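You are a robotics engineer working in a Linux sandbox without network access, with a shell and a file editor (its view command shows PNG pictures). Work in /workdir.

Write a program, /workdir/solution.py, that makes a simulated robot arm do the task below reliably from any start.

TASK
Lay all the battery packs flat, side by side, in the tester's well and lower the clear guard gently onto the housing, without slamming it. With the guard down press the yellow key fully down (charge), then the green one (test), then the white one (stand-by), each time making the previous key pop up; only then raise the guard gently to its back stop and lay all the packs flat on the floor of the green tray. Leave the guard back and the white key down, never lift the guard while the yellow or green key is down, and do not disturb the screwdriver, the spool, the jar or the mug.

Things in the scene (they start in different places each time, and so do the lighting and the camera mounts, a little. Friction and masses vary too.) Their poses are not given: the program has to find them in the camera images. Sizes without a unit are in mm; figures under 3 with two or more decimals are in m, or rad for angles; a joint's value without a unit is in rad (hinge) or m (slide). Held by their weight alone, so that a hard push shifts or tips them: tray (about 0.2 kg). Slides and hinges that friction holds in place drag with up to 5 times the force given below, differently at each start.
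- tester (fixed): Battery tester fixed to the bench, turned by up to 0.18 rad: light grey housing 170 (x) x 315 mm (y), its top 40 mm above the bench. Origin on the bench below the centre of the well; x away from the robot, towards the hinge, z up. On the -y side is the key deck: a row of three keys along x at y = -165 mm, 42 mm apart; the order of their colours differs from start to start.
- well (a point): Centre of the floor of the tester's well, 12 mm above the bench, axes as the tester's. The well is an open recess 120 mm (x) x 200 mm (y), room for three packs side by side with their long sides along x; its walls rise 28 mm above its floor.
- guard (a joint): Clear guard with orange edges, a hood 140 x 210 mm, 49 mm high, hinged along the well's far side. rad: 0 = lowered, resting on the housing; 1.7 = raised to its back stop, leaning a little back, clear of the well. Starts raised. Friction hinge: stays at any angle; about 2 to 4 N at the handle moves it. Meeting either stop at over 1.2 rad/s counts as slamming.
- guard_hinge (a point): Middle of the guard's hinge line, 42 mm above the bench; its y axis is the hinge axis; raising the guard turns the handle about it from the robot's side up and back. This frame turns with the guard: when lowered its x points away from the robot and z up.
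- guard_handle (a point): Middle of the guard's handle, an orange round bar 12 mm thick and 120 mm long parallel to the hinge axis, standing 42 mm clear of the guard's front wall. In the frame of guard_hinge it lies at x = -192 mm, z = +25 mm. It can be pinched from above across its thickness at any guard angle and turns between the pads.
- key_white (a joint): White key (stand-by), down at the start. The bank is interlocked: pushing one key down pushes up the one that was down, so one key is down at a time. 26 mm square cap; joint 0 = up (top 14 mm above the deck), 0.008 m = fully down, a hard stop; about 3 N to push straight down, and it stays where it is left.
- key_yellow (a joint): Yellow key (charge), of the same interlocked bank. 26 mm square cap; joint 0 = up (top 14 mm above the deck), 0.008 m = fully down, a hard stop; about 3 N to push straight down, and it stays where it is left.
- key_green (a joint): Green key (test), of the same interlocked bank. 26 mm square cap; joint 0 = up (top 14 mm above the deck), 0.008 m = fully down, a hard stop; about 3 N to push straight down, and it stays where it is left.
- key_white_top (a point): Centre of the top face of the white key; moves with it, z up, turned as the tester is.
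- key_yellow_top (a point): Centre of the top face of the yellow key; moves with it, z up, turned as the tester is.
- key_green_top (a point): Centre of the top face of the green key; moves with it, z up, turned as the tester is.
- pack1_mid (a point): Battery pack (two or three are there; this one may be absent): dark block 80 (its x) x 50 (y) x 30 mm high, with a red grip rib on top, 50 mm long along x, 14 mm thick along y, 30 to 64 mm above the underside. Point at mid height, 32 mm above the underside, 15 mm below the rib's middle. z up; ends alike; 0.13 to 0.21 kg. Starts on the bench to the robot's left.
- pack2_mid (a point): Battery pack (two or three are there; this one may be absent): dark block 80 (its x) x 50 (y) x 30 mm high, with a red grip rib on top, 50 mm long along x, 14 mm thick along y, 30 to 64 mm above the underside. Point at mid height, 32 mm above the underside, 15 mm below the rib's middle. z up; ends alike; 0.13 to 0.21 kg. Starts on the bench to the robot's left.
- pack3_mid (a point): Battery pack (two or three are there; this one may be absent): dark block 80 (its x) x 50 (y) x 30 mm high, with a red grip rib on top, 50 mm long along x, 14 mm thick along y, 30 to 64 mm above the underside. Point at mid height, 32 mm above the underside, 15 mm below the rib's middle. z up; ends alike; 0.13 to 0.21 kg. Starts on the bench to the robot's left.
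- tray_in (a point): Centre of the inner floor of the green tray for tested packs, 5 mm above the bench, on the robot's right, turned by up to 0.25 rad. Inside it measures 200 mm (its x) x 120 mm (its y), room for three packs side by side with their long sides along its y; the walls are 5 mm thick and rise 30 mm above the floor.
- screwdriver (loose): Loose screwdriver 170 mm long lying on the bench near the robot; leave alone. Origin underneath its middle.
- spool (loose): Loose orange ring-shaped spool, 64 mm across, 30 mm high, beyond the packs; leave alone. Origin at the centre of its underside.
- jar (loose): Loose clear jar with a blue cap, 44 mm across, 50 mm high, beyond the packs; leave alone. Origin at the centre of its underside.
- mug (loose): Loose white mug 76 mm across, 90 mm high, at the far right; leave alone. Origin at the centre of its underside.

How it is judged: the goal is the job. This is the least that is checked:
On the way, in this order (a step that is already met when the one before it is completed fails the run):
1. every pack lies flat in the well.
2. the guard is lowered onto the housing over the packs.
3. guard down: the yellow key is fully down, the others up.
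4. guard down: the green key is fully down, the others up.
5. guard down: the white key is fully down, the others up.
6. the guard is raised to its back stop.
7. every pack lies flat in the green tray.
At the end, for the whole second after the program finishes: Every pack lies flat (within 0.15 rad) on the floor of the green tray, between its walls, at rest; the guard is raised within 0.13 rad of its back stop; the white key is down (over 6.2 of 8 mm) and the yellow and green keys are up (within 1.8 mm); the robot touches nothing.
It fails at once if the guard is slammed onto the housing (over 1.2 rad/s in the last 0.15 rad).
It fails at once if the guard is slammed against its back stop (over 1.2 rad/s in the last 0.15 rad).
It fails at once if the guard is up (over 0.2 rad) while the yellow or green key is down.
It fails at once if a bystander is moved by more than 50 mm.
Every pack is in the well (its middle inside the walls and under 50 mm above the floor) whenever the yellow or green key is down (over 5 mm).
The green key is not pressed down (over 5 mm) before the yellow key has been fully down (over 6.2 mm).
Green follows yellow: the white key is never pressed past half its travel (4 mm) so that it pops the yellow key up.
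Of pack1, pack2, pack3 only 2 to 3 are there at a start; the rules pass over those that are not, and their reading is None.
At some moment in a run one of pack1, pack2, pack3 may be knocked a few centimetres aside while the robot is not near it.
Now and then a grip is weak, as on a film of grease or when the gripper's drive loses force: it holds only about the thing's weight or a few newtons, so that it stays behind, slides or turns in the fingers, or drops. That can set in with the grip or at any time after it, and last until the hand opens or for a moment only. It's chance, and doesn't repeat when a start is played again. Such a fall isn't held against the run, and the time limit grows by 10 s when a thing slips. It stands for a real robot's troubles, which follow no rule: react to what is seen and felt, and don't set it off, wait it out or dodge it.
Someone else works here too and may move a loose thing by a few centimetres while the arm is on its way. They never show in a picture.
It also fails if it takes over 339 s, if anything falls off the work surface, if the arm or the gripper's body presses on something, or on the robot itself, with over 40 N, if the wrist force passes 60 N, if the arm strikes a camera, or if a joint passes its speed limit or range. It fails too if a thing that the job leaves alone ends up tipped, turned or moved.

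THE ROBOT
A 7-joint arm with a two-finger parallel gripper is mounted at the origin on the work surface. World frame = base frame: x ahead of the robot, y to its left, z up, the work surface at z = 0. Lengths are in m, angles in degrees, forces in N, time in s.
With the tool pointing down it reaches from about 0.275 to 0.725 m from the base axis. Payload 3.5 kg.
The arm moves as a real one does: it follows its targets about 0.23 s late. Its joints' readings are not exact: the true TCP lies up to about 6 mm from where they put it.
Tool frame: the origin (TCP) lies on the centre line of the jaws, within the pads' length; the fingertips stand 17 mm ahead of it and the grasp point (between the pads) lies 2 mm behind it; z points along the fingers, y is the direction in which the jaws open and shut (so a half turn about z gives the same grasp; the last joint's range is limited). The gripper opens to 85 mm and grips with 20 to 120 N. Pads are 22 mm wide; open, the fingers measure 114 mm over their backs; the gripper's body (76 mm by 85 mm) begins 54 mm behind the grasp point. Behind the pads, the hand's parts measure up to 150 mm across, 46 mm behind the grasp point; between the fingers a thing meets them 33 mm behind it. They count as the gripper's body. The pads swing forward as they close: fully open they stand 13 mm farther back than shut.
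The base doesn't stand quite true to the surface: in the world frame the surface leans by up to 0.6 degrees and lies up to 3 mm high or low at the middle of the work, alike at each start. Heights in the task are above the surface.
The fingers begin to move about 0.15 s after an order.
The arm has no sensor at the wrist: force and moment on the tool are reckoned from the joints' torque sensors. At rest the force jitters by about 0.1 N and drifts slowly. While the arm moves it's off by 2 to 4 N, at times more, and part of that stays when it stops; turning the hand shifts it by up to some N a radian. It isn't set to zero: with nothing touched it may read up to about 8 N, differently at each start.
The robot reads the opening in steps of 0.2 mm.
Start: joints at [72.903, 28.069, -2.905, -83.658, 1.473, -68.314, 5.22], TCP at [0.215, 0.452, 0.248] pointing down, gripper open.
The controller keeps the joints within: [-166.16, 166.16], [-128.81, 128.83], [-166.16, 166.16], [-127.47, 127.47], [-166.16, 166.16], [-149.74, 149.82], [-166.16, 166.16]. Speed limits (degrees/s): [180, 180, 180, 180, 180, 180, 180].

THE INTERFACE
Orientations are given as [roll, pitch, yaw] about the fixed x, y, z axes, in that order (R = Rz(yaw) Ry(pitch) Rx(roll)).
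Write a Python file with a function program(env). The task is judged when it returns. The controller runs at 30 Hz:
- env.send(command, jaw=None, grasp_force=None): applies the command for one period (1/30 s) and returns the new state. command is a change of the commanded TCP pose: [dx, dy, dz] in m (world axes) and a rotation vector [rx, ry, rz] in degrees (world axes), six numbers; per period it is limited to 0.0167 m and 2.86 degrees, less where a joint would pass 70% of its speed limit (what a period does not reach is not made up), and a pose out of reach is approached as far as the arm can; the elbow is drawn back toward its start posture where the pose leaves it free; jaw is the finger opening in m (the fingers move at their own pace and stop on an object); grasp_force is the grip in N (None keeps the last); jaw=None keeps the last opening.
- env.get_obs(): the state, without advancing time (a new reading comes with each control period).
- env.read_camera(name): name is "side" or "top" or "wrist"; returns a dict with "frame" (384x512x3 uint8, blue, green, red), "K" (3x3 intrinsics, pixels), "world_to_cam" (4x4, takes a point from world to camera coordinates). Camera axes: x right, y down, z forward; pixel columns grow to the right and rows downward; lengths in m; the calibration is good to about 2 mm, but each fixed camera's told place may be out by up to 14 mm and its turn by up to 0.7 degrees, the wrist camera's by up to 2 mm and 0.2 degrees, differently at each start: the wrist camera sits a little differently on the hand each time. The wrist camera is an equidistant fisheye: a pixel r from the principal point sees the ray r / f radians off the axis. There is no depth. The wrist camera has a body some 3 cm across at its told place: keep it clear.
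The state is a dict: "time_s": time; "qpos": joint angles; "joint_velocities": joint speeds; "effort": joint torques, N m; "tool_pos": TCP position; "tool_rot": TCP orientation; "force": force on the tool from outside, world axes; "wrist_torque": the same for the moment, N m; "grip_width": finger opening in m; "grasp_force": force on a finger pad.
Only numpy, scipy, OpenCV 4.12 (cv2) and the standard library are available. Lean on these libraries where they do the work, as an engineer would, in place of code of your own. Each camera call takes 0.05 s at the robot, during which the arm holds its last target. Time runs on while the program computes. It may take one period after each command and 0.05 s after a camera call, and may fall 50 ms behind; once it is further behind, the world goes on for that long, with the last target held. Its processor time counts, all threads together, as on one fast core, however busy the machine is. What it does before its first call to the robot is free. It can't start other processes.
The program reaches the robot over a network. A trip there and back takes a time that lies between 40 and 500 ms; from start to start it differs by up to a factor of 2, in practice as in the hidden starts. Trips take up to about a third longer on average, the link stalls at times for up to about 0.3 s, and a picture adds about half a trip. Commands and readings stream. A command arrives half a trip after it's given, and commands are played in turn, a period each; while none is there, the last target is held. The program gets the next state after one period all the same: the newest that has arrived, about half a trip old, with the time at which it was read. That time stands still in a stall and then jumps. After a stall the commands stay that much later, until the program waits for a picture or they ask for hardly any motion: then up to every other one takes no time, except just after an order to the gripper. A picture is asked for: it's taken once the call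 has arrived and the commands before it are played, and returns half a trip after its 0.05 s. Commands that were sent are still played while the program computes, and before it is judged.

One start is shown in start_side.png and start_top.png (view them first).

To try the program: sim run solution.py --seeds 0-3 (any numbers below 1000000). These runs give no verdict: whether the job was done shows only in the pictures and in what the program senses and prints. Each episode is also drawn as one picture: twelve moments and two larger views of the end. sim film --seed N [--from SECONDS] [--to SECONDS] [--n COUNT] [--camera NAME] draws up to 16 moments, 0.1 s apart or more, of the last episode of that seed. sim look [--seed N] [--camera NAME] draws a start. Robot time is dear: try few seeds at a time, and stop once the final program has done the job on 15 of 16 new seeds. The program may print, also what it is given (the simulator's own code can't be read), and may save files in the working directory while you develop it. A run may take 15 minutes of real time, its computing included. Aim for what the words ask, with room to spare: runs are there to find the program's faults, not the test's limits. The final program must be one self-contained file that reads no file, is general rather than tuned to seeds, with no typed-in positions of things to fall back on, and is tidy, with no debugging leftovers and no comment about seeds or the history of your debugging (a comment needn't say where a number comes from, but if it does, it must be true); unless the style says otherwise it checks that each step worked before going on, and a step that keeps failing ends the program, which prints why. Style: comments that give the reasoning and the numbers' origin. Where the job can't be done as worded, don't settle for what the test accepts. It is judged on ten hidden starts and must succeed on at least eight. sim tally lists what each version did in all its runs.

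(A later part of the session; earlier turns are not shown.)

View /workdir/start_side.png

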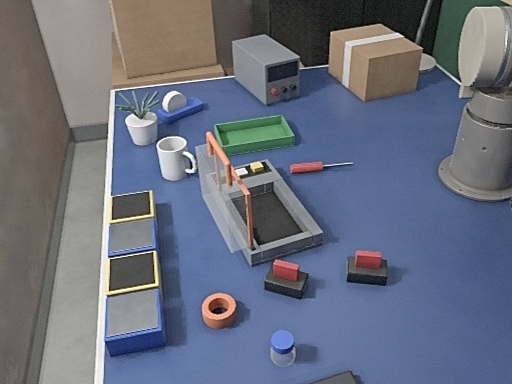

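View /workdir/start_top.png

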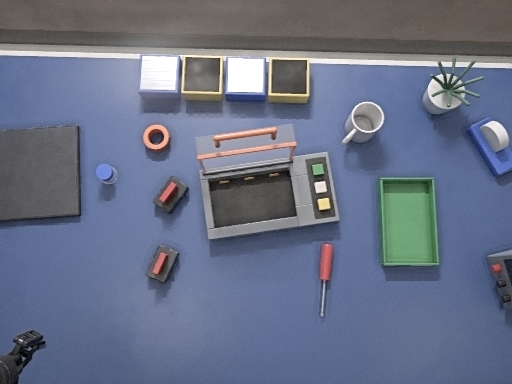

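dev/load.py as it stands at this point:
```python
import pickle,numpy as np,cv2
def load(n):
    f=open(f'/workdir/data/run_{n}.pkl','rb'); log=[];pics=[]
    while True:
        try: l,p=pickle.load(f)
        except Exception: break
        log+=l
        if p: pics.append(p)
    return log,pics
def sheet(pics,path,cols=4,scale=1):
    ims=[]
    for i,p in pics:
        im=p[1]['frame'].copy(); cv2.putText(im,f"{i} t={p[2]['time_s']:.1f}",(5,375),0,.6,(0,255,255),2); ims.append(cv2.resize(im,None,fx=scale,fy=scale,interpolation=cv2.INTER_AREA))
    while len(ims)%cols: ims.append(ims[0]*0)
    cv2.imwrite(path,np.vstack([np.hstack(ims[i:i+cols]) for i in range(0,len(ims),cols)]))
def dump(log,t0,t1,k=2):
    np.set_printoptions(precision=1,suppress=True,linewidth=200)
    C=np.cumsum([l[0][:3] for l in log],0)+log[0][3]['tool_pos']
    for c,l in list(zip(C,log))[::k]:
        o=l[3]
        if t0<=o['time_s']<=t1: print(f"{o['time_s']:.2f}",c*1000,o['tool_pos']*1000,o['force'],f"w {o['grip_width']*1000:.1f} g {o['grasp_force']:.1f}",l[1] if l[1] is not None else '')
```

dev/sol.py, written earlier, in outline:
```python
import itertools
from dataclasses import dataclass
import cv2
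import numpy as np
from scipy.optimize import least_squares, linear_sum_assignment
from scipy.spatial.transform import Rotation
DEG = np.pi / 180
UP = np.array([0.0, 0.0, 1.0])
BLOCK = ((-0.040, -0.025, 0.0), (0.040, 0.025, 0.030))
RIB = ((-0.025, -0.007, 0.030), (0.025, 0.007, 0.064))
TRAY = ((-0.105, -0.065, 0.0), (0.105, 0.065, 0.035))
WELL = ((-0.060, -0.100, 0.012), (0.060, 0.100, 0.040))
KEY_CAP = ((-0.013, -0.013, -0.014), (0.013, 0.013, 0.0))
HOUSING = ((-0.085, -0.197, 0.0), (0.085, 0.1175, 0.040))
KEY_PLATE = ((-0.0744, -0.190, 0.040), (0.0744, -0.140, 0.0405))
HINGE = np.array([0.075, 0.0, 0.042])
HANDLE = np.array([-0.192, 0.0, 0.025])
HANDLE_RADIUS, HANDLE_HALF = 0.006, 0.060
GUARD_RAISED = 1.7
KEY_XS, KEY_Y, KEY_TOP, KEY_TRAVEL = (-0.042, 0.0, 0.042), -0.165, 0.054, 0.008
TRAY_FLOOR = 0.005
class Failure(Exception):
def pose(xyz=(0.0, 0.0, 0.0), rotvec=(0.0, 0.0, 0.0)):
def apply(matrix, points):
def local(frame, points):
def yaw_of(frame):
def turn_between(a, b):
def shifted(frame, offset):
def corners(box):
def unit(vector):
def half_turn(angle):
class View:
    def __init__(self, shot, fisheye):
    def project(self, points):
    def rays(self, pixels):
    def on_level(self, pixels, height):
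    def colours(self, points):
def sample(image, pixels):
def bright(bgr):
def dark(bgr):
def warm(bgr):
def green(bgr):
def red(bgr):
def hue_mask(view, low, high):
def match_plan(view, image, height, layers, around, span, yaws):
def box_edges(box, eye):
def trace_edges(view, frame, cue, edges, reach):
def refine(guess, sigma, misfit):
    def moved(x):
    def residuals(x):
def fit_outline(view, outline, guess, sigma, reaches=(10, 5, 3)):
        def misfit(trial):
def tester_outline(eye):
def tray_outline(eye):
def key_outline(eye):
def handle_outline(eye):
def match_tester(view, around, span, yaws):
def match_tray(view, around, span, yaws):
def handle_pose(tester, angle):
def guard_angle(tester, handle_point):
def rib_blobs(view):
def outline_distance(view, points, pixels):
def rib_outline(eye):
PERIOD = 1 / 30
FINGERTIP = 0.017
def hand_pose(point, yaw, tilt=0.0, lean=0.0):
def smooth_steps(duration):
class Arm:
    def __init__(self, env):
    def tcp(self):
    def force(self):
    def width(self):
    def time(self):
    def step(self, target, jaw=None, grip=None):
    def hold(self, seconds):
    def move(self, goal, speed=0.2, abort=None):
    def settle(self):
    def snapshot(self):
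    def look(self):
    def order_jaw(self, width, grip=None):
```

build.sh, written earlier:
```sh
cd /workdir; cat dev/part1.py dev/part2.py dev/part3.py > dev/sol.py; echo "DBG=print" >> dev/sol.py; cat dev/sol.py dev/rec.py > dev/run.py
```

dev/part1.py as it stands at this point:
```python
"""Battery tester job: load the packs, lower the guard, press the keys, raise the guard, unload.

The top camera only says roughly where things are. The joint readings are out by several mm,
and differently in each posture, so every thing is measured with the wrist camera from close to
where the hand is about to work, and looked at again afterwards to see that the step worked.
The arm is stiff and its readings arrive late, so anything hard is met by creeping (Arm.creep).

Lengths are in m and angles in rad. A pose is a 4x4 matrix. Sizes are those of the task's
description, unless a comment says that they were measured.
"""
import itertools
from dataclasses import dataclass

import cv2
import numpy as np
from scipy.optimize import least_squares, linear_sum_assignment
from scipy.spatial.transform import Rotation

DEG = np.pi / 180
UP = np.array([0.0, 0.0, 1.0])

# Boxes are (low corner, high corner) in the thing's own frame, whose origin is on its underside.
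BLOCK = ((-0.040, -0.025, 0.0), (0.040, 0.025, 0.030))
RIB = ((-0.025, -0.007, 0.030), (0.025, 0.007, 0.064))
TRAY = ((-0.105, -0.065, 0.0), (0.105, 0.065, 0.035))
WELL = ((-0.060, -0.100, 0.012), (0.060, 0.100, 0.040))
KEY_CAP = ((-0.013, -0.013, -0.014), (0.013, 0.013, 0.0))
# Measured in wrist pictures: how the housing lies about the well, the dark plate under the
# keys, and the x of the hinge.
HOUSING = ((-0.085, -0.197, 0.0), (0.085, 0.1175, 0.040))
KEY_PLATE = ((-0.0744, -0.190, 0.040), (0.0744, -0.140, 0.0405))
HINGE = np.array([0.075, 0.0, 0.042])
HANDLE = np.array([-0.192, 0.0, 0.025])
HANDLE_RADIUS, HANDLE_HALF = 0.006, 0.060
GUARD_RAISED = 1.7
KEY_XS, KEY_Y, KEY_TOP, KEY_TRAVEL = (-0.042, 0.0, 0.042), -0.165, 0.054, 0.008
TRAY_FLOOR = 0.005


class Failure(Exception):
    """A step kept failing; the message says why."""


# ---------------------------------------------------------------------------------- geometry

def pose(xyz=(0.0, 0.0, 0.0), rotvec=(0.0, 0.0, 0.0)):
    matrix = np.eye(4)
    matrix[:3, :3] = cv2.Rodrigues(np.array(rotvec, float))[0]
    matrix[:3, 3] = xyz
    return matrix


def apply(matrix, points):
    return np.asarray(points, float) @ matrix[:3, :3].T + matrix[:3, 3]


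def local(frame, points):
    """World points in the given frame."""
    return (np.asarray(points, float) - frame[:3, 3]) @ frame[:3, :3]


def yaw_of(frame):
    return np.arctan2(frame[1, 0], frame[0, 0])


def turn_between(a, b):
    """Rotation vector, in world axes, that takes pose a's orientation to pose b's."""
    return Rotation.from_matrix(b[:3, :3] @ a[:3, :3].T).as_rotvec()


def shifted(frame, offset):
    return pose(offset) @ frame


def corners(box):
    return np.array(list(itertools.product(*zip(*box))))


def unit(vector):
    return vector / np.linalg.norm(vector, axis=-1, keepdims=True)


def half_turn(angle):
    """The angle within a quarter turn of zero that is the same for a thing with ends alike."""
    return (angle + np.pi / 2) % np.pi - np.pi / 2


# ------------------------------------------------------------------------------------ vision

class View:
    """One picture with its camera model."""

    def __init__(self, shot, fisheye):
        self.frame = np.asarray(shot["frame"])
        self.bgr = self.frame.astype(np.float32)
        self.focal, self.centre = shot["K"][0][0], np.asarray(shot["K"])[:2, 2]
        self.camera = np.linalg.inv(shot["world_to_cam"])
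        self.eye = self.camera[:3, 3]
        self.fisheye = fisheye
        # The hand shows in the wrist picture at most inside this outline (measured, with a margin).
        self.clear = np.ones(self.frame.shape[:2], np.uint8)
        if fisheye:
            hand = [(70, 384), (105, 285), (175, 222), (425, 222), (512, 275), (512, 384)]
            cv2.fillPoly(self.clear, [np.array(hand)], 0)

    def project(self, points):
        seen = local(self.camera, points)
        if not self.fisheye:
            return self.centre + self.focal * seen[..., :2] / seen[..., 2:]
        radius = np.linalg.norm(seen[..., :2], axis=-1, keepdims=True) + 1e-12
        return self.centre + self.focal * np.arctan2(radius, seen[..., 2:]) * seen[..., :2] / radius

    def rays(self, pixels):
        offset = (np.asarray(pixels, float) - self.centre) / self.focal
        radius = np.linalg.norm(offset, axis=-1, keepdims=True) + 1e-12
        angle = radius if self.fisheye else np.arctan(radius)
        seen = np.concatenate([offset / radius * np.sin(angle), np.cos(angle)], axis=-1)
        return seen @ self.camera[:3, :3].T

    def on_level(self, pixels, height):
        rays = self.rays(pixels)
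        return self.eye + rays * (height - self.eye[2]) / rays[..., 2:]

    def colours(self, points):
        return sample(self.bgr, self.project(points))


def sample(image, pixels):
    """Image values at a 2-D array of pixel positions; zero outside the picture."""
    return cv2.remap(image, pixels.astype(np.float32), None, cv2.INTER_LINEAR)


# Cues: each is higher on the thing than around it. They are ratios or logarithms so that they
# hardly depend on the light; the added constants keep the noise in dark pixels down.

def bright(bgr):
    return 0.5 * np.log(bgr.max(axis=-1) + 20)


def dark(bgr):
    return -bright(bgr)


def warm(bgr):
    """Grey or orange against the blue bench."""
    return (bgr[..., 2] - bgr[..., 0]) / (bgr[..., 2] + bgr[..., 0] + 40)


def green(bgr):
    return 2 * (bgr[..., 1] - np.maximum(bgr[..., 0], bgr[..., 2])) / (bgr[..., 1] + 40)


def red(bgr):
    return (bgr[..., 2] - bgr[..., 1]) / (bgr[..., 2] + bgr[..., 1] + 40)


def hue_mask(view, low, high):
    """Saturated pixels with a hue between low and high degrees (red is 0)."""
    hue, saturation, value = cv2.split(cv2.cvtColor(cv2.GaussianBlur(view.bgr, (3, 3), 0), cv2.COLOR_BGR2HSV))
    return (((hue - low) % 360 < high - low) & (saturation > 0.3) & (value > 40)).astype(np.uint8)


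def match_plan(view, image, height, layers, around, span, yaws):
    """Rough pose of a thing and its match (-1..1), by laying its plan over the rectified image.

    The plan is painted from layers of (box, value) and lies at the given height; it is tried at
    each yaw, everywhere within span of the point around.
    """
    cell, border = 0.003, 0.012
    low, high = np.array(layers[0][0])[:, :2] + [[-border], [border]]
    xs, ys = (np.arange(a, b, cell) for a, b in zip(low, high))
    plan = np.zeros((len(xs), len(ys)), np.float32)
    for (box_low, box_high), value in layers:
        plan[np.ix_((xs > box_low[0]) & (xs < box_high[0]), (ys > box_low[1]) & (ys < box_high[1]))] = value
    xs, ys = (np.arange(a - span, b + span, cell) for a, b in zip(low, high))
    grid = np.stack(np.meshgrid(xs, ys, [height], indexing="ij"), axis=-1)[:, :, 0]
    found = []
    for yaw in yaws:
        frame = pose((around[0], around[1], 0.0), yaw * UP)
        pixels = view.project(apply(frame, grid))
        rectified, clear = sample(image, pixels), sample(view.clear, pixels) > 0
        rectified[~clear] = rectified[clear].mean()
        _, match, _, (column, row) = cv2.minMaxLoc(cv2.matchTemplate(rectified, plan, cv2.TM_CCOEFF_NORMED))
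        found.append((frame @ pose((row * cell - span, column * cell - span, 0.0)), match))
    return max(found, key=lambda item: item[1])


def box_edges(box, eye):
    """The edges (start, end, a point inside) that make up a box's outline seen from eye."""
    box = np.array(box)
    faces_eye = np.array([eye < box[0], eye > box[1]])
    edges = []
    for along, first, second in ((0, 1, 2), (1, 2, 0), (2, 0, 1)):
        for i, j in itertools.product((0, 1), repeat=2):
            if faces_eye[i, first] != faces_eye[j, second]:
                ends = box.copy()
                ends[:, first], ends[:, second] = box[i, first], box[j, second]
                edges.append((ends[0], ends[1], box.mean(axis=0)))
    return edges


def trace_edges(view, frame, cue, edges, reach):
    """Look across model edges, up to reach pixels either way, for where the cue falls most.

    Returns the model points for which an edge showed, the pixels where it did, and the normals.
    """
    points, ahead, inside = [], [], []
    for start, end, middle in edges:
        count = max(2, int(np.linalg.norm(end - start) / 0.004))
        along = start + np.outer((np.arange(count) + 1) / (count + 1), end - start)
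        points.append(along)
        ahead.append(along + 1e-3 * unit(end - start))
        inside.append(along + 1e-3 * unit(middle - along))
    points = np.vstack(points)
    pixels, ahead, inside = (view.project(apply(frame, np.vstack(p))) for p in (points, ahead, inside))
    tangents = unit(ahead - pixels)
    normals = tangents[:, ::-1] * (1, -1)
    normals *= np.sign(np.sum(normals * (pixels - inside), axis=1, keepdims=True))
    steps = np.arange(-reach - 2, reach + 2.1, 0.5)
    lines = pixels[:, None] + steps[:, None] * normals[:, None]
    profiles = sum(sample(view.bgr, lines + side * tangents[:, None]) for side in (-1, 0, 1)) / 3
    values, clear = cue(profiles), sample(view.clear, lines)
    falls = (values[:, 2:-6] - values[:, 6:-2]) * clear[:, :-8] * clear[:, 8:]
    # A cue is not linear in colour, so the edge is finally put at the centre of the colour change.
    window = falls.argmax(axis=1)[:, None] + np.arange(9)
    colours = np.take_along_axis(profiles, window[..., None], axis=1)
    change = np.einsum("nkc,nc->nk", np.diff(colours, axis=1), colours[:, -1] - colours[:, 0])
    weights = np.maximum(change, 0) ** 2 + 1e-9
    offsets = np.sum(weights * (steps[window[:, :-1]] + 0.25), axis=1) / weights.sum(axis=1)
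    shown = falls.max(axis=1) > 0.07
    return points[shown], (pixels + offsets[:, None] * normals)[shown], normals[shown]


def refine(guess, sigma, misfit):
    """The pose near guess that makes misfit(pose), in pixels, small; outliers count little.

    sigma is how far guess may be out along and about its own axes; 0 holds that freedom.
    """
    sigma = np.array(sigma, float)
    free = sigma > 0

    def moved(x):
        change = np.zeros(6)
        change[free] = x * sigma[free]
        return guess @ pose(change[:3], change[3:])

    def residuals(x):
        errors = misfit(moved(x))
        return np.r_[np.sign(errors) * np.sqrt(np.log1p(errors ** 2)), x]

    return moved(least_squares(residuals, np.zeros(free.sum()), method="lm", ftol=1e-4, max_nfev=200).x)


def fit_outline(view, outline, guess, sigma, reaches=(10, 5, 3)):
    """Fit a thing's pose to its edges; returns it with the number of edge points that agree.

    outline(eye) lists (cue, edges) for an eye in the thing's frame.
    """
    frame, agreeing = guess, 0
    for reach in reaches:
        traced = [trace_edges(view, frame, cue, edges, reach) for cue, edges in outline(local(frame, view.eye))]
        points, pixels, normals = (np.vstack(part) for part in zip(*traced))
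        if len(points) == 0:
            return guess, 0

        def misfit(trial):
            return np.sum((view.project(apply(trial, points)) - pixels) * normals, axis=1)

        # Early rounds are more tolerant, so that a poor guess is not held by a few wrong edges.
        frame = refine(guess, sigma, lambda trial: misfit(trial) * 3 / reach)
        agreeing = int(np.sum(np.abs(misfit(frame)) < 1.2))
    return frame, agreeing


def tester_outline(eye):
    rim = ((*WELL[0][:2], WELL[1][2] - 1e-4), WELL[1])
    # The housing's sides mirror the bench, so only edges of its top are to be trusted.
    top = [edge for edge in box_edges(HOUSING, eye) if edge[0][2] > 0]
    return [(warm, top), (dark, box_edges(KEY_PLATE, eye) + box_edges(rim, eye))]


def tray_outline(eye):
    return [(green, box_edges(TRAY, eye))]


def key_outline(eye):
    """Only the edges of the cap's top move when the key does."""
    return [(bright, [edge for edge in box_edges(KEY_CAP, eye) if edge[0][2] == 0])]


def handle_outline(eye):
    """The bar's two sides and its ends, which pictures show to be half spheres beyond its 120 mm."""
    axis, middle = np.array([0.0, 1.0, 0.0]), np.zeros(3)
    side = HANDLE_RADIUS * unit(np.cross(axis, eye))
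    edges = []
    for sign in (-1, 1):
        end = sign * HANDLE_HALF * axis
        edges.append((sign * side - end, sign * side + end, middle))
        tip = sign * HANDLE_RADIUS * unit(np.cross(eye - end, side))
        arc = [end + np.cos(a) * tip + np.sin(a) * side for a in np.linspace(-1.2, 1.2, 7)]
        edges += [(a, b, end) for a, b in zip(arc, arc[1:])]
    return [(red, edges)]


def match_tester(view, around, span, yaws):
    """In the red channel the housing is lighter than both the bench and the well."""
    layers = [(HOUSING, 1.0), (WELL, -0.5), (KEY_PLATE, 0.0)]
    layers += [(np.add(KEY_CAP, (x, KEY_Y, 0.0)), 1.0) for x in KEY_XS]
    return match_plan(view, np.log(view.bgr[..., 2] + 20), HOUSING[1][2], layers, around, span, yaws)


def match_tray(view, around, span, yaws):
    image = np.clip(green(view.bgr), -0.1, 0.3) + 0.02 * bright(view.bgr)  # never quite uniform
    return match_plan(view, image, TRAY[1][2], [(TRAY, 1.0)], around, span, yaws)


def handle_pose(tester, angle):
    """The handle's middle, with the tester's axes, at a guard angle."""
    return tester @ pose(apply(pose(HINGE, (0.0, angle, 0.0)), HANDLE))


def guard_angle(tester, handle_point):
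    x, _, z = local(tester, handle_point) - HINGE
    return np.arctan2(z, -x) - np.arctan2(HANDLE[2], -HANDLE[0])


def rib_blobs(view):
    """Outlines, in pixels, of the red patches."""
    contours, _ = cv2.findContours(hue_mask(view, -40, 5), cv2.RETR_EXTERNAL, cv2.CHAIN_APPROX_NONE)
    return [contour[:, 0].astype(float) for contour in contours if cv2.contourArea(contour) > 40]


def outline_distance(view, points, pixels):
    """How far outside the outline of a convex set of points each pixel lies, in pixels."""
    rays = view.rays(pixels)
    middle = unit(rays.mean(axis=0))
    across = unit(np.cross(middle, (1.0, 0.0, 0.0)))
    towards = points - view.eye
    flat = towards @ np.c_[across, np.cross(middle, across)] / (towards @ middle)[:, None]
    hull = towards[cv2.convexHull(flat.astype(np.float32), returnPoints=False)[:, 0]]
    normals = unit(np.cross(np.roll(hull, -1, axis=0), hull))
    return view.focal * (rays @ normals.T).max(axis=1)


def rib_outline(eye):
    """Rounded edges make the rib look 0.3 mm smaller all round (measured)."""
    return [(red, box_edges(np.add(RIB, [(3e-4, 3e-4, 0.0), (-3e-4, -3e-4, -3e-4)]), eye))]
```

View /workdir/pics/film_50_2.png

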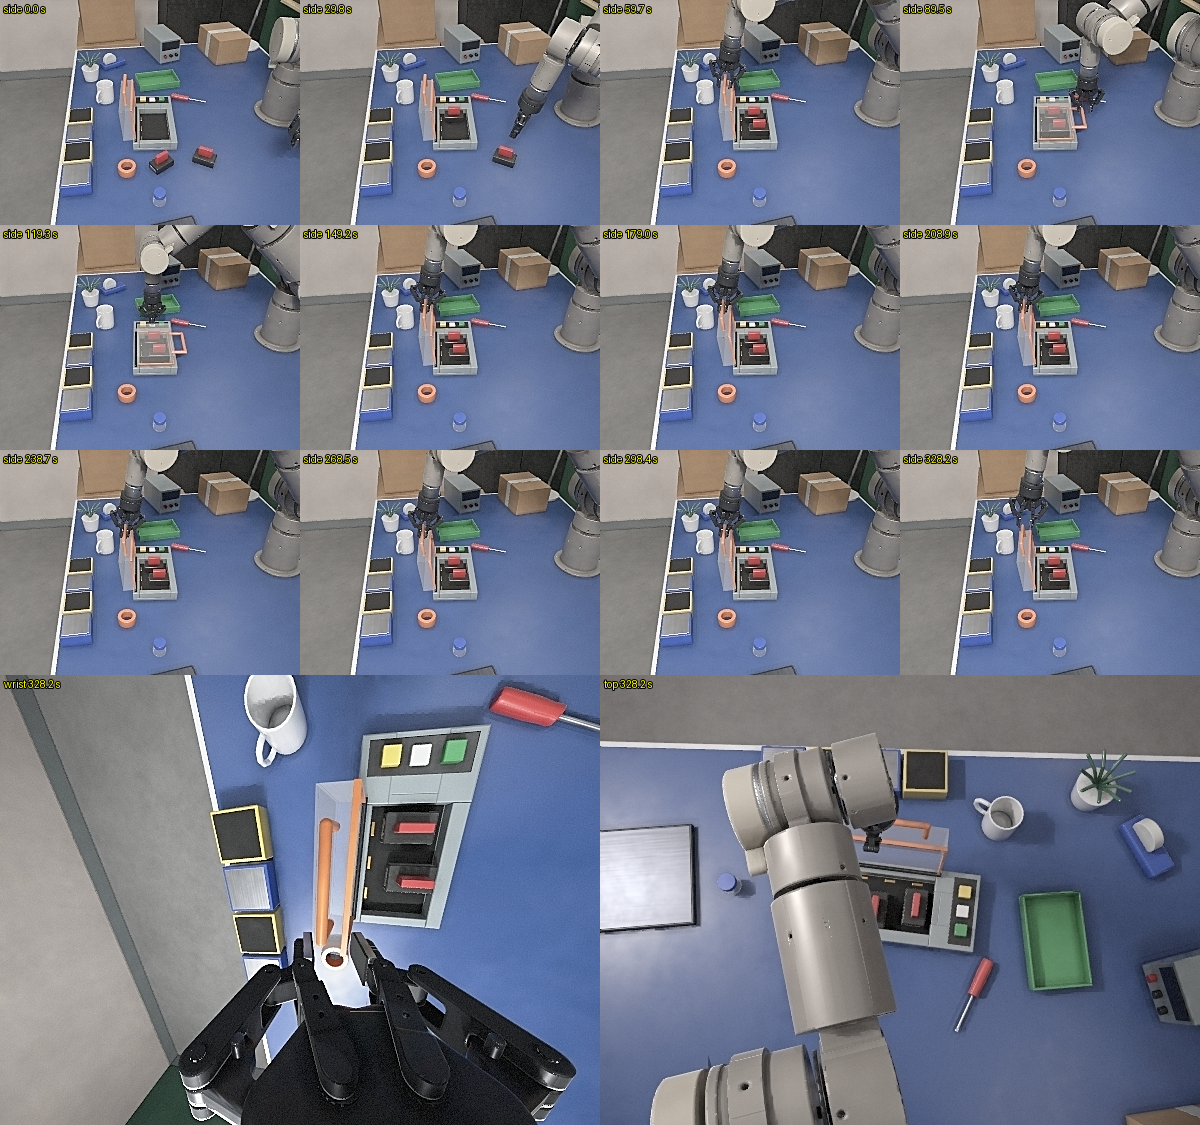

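```bash
cd /workdir; python3 - <<'E'
s=open('dev/part1.py').read()
s=s.replace("""        self.clear = np.ones(self.frame.shape[:2], np.uint8)
""","""        self.inside = np.ones(self.frame.shape[:2], np.uint8)
        self.clear = self.inside.copy()
""")
s=s.replace("""    values, clear = cue(profiles), sample(view.clear, lines)
""","""    # The black hand's own edges could pass for grey or green ones, but hardly for red ones.
    values, clear = cue(profiles), sample(view.inside if cue is red else view.clear, lines)
""")
s=s.replace("HINGE = np.array([0.075,","HINGE = np.array([0.072,")
open('dev/part1.py','w').write(s)
E
sed -i '/view.clear\[:\] = 1/d' dev/part3.py; sh dev/build.sh
python3 - <<'E'
import sys; sys.path.insert(0,'/workdir/dev')
from load import *
import sol; from sol import *
np.set_printoptions(precision=1,suppress=True,linewidth=200)
log,pics=load(63503)
C=np.cumsum([l[0][:3] for l in log],0)+log[0][3]['tool_pos']
for c,l in list(zip(C,log))[::6]:
    o=l[3]
    if 19.5<o['time_s']<25.5: print(round(o['time_s'],1),c*1000,(o['tool_pos']-c)*1000,o['qpos'],o['tool_rot'])
for run,T,idx in [(63503,pose((.5792,.0383,-.001),np.array([-.06,-.16,-6.69])*DEG),None),(81885,pose((.5889,.044,-.0006),np.array([.03,-.16,-.82])*DEG),None)]:
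    log,pics=load(run)
    for i,p in enumerate(pics):
        if i and np.linalg.norm(local(T,p[2]['tool_pos'])-(-.1,-.13,.13))<.01:
            v=View(p[1],True); F,_=fit_outline(v,tester_outline,T,(.004,.004,.004,0,0,.01),(7,4,3)); s=''
            for d in [0,.0004,.0007]:
                cap=np.add(KEY_CAP,[(d,d,0),(-d,-d,0)])
                ol=lambda eye:[(bright,[e for e in box_edges(cap,eye) if e[0][2]==0])]
                s+=str(np.array([KEY_TOP-local(F,fit_outline(v,ol,F@pose((x,KEY_Y,.05)),(0,0,.01,0,0,0),(5,3))[0][:3,3])[2] for x in KEY_XS])*1000)
            print(i,s)
log,pics=load(63503)
sheet([(i,pics[i]) for i in [19,23,24,25,27,28,29,32]],'/workdir/data/m.png',4,0.95)
E
```

View /workdir/data/m.png

```text
19.6 [457.4 156.2 124.7] [  71.3 -113.5    8.6] [ 24.9  37.8 -15.3 -97.5   6.3 -34.2  21.9] [180.  -13.  -13.1]
19.8 [429.6 201.9 123. ] [  73.7 -114.9   10. ] [ 34.4  38.2 -19.1 -99.3   7.  -33.7  32. ] [-179.9  -13.   -17.2]
20.0 [407.7 237.8 121.7] [  69.  -105.2    9.5] [  44.    39.3  -22.4 -100.1    7.8  -34.1   42.7] [-179.7  -13.1  -21.4]
20.2 [395.2 258.4 121. ] [ 49.5 -77.5   7.4] [ 53.8  41.1 -25.2 -99.8   8.6 -35.8  54.6] [-179.9  -12.9  -26.1]
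20.4 [393.4 261.3 120.9] [ 25.8 -38.2   6. ] [ 61.2  42.8 -26.7 -98.3   9.1 -38.1  64.7] [-179.9  -12.9  -30.1]
20.6 [393.4 261.3 120.9] [  9.6 -12.3   4.9] [ 65.2  43.8 -27.1 -97.1   9.1 -39.9  71. ] [-179.8  -12.9  -32.5]
20.8 [393.4 261.3 120.9] [ 2.8 -2.2  5. ] [ 66.6  44.  -27.  -96.6   8.5 -40.7  74.5] [-179.9  -13.   -33.9]
21.4 [388.3 264.8 129.6] [ 6.4 -3.4 -4.6] [ 66.1  43.3 -25.4 -97.1   6.6 -40.7  76.6] [180.  -13.  -34.2]
21.6 [375.7 273.3 150.9] [ 18.7 -11.6 -24.4] [ 66.1  43.1 -25.2 -97.2   6.2 -40.8  77.1] [-180.   -13.   -34.3]
21.8 [368.6 278.1 162.9] [ 16.3 -11.6 -24.3] [ 67.5  41.5 -25.2 -97.2   5.3 -42.7  78.6] [179.8 -12.9 -34.2]
22.0 [368.6 278.1 162.9] [ 6.9 -3.2 -5.7] [ 69.5  39.4 -25.6 -96.7   4.3 -45.3  80.5] [-179.9  -12.9  -34.1]
22.2 [368.6 278.1 162.9] [ 3.2 -1.2  3.1] [ 70.1  38.3 -25.5 -96.6   3.4 -46.5  81.7] [-179.9  -13.1  -34.2]
22.6 [369.2 277.4 161.2] [0.7 1.  5.8] [ 69.7  37.5 -24.2 -97.    2.1 -46.7  82.9] [180.  -13.  -34.1]
22.9 [375.7 269.6 143.2] [-5.8  8.4 23.7] [ 69.6  37.4 -24.  -97.1   1.9 -46.7  83.1] [180.  -13.  -34.1]
23.1 [382.9 261.1 123.2] [-9.9 15.  37.9] [ 68.7  37.6 -23.4 -97.9   1.6 -45.3  82.8] [-179.8  -13.   -34. ]
23.3 [384.1 259.5 119.7] [-4.8  7.3 21.1] [ 66.7  39.  -22.4 -99.6   1.5 -41.8  81.5] [180.  -13.  -33.4]
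23.4 [384.1 259.5 119.7] [-0.3  1.   7.6] [  65.3   40.   -21.6 -100.8    1.3  -39.5   80.7] [179.9 -13.  -33. ]
23.6 [384.1 259.5 119.7] [1.2 0.6 5. ] [  64.9   40.1  -21.2 -101.1    1.   -38.8   80.6] [-180.   -13.   -32.8]
24.1 [394.8 252.6 112.4] [-9.5  7.  11.2] [  64.5   39.9  -20.7 -101.4    0.4  -38.6   81. ] [180.  -13.  -32.8]
24.3 [412.7 241.1 100.4] [-24.4  17.7  22.5] [  64.    39.9  -20.5 -101.4    0.3  -38.3   80.9] [-179.8  -13.   -32.9]
24.5 [418.  237.7  96.8] [-18.3  11.3  16.8] [  61.5   41.   -19.8 -101.3    0.1  -37.3   79.9] [179.9 -13.  -33.4]
24.7 [418.  237.7  96.8] [-3.4  2.1  6.8] [  58.7   42.3  -19.  -100.7   -0.2  -36.1   78.9] [179.9 -13.  -34. ]
24.9 [418.  237.7  96.8] [0.4 0.5 4.7] [  58.    42.5  -18.7 -100.6   -0.4  -35.8   78.7] [180.  -13.  -34.1]
25.4 [418.  237.7  92.8] [1.7 0.8 8.1] [  57.7   42.5  -18.4 -100.6   -0.7  -35.6   78.9] [-180.  -13.  -34.]
23 [3.6 8.9 1.7][2.1 7.8 0.9][1.  7.  0.3]
27 [2.3 8.9 1.6][0.8 7.8 0.8][-0.3  7.   0.2]
28 [2.5 1.7 9.2][1.1 0.7 8.3][-0.  -0.1  7.7]
29 [10.7  1.5  1.6][9.2 0.5 0.9][ 8.1 -0.3  0.3]
30 [2.7 9.1 1.7][1.2 8.  0.9][0.1 7.2 0.4]
37 [3.8 2.2 9.1][2.3 1.2 8.3][1.2 0.5 7.8]
41 [2.7 2.  8.8][1.2 1.  8. ][0.1 0.3 7.5]
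42 [2.7 9.2 2. ][1.1 8.1 1.2][0.  7.4 0.7]
43 [11.3  2.1  1.4][9.8 1.1 0.6][8.7 0.3 0. ]
44 [3.1 2.1 9. ][1.6 1.1 8.3][0.5 0.3 7.7]
```

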